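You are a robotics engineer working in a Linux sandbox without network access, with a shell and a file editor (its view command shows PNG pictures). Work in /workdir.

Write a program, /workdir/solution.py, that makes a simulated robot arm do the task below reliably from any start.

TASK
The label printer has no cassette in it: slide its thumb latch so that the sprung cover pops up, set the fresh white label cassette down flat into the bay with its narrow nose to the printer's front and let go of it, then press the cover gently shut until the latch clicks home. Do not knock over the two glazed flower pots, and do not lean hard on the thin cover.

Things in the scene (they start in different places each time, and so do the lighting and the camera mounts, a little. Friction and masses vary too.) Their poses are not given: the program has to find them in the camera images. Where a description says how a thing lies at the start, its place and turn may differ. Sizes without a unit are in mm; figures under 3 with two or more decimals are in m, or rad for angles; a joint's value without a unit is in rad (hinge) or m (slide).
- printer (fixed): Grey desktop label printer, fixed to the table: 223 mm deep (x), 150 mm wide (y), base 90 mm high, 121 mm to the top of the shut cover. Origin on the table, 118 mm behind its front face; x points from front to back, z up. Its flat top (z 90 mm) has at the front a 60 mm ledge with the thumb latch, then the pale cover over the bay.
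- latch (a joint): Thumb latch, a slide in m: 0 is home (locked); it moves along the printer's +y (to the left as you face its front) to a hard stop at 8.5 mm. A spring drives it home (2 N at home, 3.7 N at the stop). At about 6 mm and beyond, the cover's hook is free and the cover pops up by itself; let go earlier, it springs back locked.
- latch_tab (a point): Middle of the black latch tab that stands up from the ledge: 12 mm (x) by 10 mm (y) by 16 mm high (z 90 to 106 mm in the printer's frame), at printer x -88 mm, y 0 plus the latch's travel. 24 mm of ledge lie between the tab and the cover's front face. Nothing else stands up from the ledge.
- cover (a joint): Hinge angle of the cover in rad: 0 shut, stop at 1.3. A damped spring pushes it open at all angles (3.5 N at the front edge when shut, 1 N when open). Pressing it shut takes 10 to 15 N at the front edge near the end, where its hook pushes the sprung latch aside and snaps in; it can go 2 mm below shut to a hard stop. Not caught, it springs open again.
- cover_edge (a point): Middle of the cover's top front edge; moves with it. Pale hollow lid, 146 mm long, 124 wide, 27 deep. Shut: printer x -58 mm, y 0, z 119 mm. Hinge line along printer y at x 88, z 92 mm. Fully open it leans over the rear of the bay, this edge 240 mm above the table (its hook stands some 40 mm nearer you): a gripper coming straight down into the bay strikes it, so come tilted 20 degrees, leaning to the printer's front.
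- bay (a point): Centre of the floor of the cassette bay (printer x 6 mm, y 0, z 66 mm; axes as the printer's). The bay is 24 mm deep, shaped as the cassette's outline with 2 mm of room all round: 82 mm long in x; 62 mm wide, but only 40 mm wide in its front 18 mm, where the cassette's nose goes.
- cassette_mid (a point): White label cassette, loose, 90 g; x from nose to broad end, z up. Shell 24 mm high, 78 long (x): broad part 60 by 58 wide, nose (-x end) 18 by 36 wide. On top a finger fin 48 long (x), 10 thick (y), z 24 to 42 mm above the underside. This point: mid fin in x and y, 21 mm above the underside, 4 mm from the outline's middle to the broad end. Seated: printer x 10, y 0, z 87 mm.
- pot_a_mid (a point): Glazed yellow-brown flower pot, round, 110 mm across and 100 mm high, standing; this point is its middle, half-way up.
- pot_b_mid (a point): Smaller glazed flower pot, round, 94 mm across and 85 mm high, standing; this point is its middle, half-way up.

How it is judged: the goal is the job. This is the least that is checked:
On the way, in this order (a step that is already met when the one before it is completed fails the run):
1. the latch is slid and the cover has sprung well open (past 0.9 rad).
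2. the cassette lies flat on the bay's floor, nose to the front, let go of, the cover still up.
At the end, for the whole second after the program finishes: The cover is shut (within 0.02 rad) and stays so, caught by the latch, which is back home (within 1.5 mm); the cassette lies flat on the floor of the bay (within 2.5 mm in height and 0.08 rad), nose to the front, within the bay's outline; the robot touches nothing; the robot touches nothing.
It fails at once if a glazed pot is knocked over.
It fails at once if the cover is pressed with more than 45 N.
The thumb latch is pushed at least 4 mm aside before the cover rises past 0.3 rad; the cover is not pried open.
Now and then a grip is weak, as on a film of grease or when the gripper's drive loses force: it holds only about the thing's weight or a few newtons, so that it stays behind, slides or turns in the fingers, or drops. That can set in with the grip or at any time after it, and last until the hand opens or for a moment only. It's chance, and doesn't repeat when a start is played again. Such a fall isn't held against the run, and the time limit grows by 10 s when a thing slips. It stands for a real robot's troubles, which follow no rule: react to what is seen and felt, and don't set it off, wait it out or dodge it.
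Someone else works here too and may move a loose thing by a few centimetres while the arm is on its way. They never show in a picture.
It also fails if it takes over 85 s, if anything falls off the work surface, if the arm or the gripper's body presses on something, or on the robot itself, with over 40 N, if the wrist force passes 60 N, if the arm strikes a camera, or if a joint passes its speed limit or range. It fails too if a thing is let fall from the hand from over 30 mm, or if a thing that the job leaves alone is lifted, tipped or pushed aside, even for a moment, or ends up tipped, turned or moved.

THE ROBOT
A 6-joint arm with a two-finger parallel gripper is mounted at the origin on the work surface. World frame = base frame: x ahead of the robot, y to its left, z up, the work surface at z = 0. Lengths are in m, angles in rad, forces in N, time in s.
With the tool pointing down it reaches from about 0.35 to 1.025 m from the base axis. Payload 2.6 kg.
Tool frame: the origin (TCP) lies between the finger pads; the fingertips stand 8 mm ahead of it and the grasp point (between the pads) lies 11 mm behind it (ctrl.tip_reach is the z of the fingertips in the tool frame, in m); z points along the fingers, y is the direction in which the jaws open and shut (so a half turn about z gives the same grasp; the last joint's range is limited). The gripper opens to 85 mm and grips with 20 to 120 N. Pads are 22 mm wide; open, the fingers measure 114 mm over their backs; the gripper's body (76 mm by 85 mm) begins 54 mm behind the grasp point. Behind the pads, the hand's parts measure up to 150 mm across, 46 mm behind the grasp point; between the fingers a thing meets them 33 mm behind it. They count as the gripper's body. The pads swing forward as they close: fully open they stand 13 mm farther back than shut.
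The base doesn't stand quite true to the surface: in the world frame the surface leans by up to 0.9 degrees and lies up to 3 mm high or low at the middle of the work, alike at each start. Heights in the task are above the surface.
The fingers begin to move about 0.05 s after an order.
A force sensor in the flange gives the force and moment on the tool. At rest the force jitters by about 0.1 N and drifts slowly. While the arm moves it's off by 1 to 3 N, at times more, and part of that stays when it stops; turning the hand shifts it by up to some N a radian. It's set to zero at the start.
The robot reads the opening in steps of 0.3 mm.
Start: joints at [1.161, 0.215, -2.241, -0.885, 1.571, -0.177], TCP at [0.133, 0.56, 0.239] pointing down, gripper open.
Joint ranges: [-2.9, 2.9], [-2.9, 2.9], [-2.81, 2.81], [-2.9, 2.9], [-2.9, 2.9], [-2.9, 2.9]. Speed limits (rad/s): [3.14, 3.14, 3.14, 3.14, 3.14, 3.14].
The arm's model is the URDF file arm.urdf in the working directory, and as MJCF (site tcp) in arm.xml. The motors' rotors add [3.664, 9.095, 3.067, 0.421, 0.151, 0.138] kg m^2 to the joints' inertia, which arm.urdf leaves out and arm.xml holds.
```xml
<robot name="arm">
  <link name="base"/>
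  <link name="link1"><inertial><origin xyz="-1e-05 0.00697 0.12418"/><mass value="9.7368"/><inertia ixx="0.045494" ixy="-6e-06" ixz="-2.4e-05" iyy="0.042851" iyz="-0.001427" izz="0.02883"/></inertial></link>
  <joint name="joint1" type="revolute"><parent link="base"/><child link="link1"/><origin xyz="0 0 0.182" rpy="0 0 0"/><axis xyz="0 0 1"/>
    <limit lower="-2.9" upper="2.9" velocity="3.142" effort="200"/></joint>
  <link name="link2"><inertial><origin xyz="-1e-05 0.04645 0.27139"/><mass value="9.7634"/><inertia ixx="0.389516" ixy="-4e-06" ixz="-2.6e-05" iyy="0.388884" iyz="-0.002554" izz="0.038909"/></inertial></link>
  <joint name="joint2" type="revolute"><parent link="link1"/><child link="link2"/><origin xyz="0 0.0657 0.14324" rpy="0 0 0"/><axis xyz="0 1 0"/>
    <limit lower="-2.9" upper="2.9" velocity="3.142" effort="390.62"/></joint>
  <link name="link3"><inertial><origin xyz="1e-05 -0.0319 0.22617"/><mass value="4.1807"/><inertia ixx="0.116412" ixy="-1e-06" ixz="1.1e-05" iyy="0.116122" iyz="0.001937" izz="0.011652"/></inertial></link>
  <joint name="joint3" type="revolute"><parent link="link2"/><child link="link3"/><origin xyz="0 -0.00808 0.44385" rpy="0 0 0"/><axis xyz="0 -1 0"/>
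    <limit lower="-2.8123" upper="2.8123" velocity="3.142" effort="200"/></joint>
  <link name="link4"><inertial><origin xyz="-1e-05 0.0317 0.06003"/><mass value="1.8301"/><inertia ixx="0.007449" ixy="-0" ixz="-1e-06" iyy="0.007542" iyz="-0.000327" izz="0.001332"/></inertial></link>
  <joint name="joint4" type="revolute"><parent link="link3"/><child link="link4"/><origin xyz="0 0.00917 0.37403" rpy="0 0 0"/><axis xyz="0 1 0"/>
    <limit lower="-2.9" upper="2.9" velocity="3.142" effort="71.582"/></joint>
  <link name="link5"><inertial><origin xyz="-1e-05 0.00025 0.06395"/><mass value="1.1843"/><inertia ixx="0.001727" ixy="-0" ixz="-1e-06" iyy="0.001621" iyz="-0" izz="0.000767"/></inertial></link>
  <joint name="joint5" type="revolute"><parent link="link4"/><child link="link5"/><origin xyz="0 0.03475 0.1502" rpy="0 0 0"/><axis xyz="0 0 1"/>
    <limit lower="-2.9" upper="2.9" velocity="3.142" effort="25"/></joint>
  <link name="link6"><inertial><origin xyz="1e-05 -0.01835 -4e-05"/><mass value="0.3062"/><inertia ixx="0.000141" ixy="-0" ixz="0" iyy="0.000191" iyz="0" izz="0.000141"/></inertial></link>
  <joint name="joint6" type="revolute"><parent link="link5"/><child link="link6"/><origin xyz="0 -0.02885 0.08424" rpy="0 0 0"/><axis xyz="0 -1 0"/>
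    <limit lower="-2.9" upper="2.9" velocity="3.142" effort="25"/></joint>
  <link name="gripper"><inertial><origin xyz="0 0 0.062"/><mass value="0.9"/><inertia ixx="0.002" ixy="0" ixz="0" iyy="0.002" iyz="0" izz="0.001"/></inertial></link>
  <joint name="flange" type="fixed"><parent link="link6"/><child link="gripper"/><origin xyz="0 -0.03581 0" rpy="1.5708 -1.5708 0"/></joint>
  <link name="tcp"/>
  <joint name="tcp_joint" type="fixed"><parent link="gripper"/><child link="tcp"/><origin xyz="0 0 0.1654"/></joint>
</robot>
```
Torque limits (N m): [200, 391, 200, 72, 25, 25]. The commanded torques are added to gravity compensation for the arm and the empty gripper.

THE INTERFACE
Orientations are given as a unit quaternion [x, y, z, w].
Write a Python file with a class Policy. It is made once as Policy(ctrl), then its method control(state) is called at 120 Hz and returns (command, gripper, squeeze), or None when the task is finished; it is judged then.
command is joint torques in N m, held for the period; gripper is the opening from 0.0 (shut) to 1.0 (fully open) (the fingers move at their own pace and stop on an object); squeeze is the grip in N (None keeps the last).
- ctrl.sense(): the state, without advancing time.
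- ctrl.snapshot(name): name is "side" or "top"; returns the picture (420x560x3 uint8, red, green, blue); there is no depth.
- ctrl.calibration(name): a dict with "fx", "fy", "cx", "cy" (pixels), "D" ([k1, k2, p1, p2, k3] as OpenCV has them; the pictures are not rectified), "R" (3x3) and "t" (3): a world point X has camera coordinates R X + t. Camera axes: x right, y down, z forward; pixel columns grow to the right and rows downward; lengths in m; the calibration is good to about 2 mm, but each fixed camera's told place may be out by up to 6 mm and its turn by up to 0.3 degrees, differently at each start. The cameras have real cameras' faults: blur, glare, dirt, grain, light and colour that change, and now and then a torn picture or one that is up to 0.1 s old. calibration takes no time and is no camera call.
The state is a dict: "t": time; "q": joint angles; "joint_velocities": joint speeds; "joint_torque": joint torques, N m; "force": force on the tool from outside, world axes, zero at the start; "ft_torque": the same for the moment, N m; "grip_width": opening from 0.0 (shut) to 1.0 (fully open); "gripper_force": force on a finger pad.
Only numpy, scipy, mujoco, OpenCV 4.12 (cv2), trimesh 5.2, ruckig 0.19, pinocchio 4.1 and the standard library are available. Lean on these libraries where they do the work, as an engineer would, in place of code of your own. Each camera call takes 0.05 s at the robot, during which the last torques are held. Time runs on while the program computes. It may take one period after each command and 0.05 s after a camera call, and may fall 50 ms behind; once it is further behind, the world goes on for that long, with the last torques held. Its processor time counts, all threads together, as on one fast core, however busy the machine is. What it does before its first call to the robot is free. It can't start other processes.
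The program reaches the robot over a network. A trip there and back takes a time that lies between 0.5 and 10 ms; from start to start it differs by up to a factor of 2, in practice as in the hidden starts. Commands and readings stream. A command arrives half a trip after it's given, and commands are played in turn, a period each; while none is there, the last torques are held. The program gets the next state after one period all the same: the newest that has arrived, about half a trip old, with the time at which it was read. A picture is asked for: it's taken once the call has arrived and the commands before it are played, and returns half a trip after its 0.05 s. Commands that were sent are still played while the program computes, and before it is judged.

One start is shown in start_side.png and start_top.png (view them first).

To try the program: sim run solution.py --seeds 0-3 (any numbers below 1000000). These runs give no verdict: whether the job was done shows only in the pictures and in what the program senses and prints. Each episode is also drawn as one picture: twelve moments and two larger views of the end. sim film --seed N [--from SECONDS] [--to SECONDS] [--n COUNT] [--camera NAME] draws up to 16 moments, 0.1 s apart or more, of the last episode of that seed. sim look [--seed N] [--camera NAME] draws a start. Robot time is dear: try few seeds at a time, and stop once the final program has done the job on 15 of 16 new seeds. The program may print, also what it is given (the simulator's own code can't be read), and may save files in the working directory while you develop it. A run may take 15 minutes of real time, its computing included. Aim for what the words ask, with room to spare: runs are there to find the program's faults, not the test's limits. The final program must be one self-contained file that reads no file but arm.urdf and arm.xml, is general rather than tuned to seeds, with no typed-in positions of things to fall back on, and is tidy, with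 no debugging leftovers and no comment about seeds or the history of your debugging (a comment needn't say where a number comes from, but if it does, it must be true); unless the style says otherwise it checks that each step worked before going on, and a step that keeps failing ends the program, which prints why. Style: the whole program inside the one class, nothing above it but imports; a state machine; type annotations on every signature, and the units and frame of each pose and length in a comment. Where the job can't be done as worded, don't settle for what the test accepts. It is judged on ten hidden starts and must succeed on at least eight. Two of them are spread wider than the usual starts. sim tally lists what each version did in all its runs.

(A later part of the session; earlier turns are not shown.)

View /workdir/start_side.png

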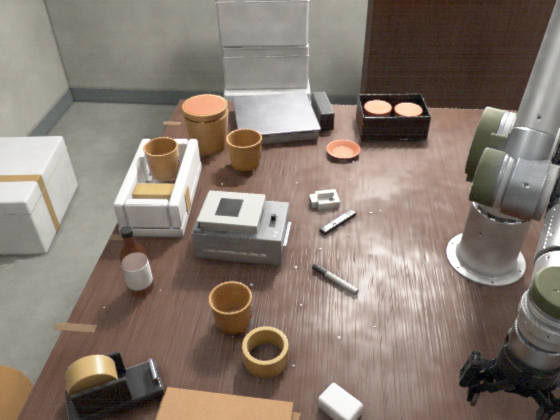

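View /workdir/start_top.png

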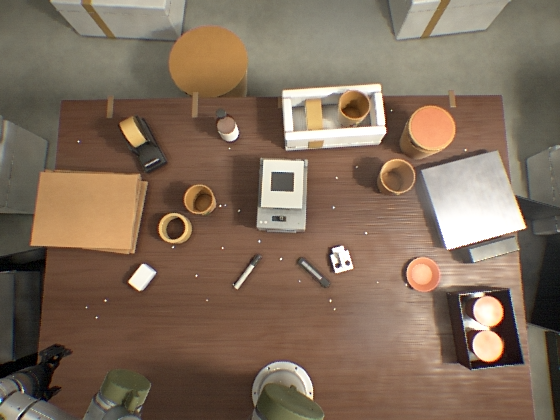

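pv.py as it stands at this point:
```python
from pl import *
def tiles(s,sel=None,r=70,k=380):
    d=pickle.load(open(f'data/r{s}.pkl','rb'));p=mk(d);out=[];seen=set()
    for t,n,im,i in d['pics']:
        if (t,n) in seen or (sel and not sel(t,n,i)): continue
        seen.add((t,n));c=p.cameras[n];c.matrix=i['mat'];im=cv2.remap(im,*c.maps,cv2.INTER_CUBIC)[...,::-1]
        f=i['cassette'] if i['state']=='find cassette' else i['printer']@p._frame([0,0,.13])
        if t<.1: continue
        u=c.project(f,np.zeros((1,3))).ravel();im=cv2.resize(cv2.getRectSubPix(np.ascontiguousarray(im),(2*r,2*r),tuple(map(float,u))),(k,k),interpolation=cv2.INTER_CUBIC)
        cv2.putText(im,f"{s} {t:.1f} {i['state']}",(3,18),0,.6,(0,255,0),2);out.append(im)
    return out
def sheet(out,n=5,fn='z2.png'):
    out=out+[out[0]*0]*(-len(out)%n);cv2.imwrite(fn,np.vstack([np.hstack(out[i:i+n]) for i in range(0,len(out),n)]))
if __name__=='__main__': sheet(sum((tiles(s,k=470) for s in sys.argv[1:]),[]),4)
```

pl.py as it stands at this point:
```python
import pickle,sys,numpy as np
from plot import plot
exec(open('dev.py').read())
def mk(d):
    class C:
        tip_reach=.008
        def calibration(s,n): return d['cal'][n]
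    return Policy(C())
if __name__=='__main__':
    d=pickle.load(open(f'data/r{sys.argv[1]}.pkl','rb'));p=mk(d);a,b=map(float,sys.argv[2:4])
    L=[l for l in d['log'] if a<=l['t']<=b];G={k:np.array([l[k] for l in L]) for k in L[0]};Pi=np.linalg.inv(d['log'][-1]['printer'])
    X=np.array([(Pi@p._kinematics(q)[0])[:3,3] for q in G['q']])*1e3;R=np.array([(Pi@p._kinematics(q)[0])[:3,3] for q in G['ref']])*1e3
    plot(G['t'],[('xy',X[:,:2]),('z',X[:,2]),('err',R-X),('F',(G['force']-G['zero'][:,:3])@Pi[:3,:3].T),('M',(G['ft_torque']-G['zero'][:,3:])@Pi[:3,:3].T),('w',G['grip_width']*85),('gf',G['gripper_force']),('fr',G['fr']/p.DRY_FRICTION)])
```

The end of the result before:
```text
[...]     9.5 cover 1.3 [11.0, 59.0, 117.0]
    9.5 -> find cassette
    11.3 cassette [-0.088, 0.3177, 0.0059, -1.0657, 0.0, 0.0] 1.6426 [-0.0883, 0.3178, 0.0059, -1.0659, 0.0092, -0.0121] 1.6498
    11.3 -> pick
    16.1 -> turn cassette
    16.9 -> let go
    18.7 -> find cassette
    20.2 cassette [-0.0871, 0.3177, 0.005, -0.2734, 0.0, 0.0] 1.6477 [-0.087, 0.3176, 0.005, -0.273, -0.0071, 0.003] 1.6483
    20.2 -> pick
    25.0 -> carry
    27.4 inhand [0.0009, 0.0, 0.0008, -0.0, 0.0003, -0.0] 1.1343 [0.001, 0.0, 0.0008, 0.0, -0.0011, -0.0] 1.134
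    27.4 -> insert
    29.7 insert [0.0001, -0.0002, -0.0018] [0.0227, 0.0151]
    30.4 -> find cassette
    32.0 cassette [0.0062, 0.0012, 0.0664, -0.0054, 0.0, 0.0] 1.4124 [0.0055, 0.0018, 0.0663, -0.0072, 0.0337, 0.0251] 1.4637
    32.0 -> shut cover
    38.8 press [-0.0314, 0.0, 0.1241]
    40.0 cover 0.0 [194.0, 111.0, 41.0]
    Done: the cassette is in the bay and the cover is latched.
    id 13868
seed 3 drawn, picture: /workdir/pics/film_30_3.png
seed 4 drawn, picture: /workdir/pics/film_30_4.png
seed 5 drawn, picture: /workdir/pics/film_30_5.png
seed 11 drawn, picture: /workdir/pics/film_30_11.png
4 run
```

```bash
cd /workdir; python - <<'E'
from pv import *
sheet(tiles(4,lambda t,n,i:23<t<24,r=45,k=470)+tiles(5,lambda t,n,i:23<t<24,r=45,k=470),4)
E
python pl.py 3 18.5 23.5
```

View /workdir/z2.png

View /workdir/z.png

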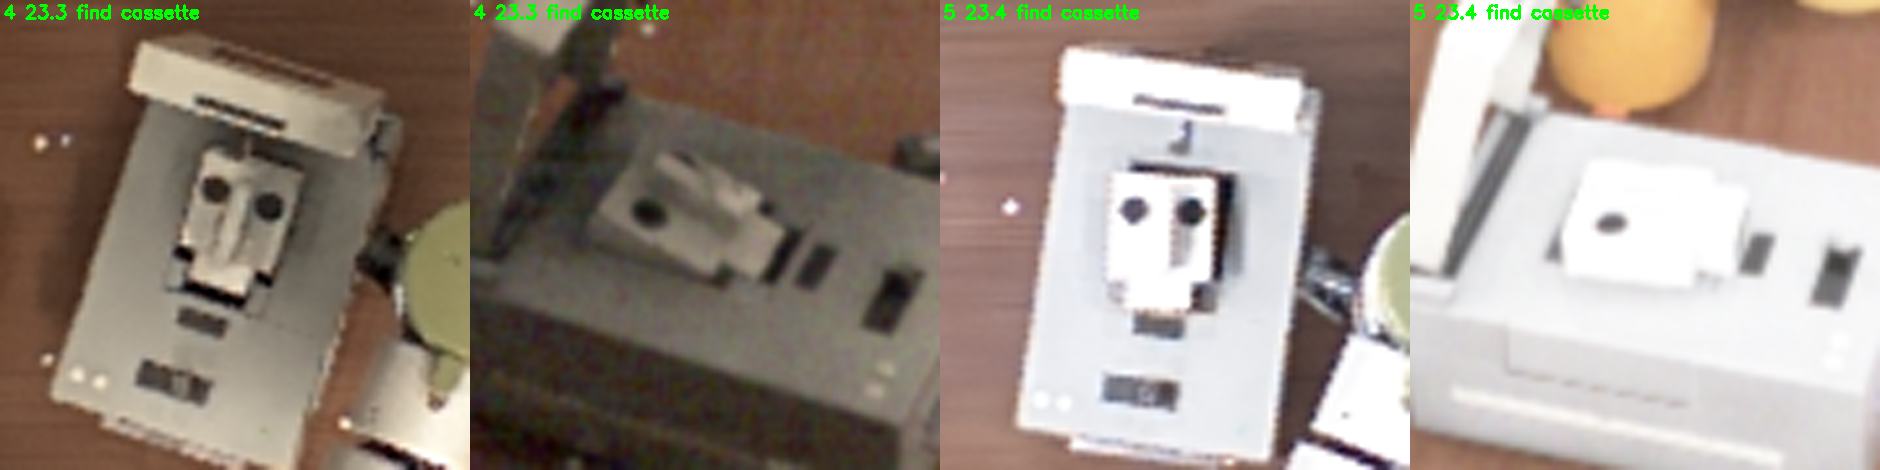

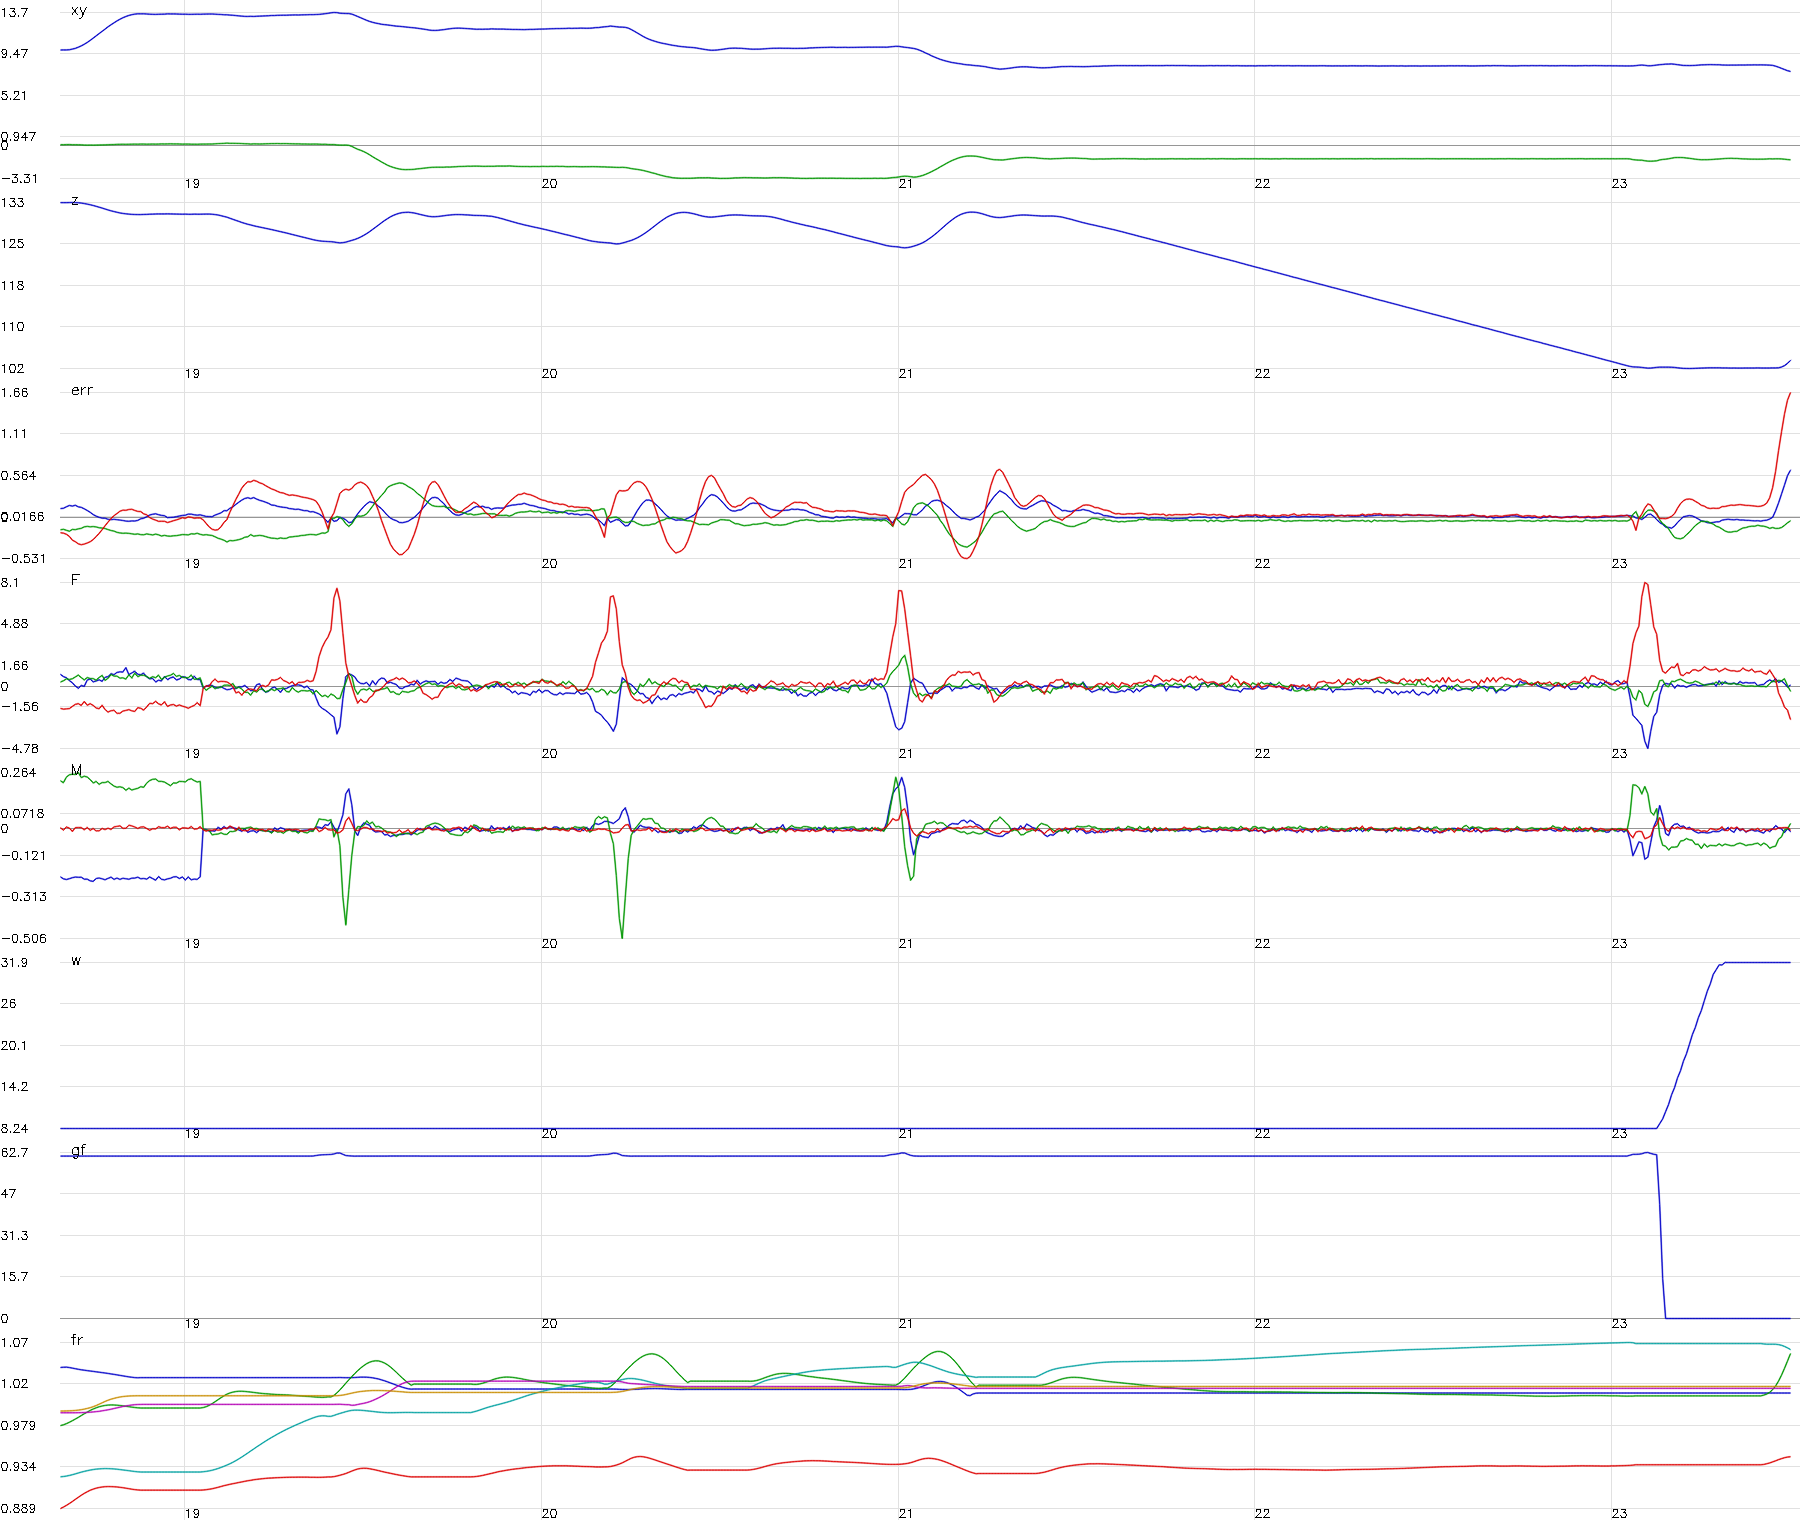

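```bash
cd /workdir; cp data/r4.pkl data/nosedown.pkl; cat > dbg.py <<'E'
from pl import *
d=pickle.load(open('data/nosedown.pkl','rb'));p=mk(d);i=[x for x in d['pics'] if 23<x[0]<24][0][3]
p.printer=i['printer'];p.pots=i['pots'];p.sensed=dict(q=i['q'],grip_width=.38);p._halt();p.opening=.032
p.cassette=p.printer@p._frame([0.0175,-0.0011,0.0795,-0.0081,-0.351,-0.0302]);p._plan_grasp();g=p.cassette@p.grasp;h=p._hover(g);sc=p._scene_boxes()
print(p._in_printer(g).round(3),p._in_printer(h).round(3),p._room(p._solve(h),sc),p._room(i['q'],sc),p._in_printer(p._goal()).round(3))
print([round(p._room(q,sc),4) for q in np.linspace(i['q'],p._solve(h),12)])
E
python dbg.py
```

```text
[ 0.009  0.     0.116  0.005 -0.7   -0.037] [ 0.009  0.     0.16   0.005 -0.7   -0.037] 0.039683540918845794 0.04477351657581811 [-0.008 -0.149  0.16  -0.276  0.     0.   ]
[0.0448, 0.0275, 0.0112, 0.0038, -0.0101, -0.0128, -0.0091, -0.0116, -0.0059, 0.0049, 0.0209, 0.0397]
```

```bash
cd /workdir; cat >> dbg.py <<'E'
for q in np.linspace(i['q'],p._solve(h),12)[3:9]:
    B=p._robot_boxes(q,.032)[:5];print(p._in_printer(p._kinematics(q)[0]).round(3),min((round(p._clearance([b],[s]),4),a,c) for a,b in enumerate(B) for c,s in enumerate(sc)))
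E
python dbg.py
```

```text
[ 0.009  0.     0.116  0.005 -0.7   -0.037] [ 0.009  0.     0.16   0.005 -0.7   -0.037] 0.039683540918845794 0.04477351657581811 [-0.008 -0.149  0.16  -0.276  0.     0.   ]
[0.0448, 0.0275, 0.0112, 0.0038, -0.0101, -0.0128, -0.0091, -0.0116, -0.0059, 0.0049, 0.0209, 0.0397]
[ 0.031 -0.111  0.152 -0.183 -0.191 -0.026] (0.0038, 1, 2)
[ 0.039 -0.096  0.151 -0.154 -0.255 -0.033] (-0.0101, 2, 2)
[ 0.043 -0.081  0.15  -0.126 -0.319 -0.039] (-0.0128, 2, 2)
[ 0.045 -0.066  0.15  -0.099 -0.382 -0.043] (-0.0091, 2, 2)
[ 0.044 -0.052  0.151 -0.074 -0.446 -0.046] (-0.0116, 2, 3)
[ 0.039 -0.037  0.152 -0.051 -0.51  -0.048] (-0.0059, 2, 3)
```

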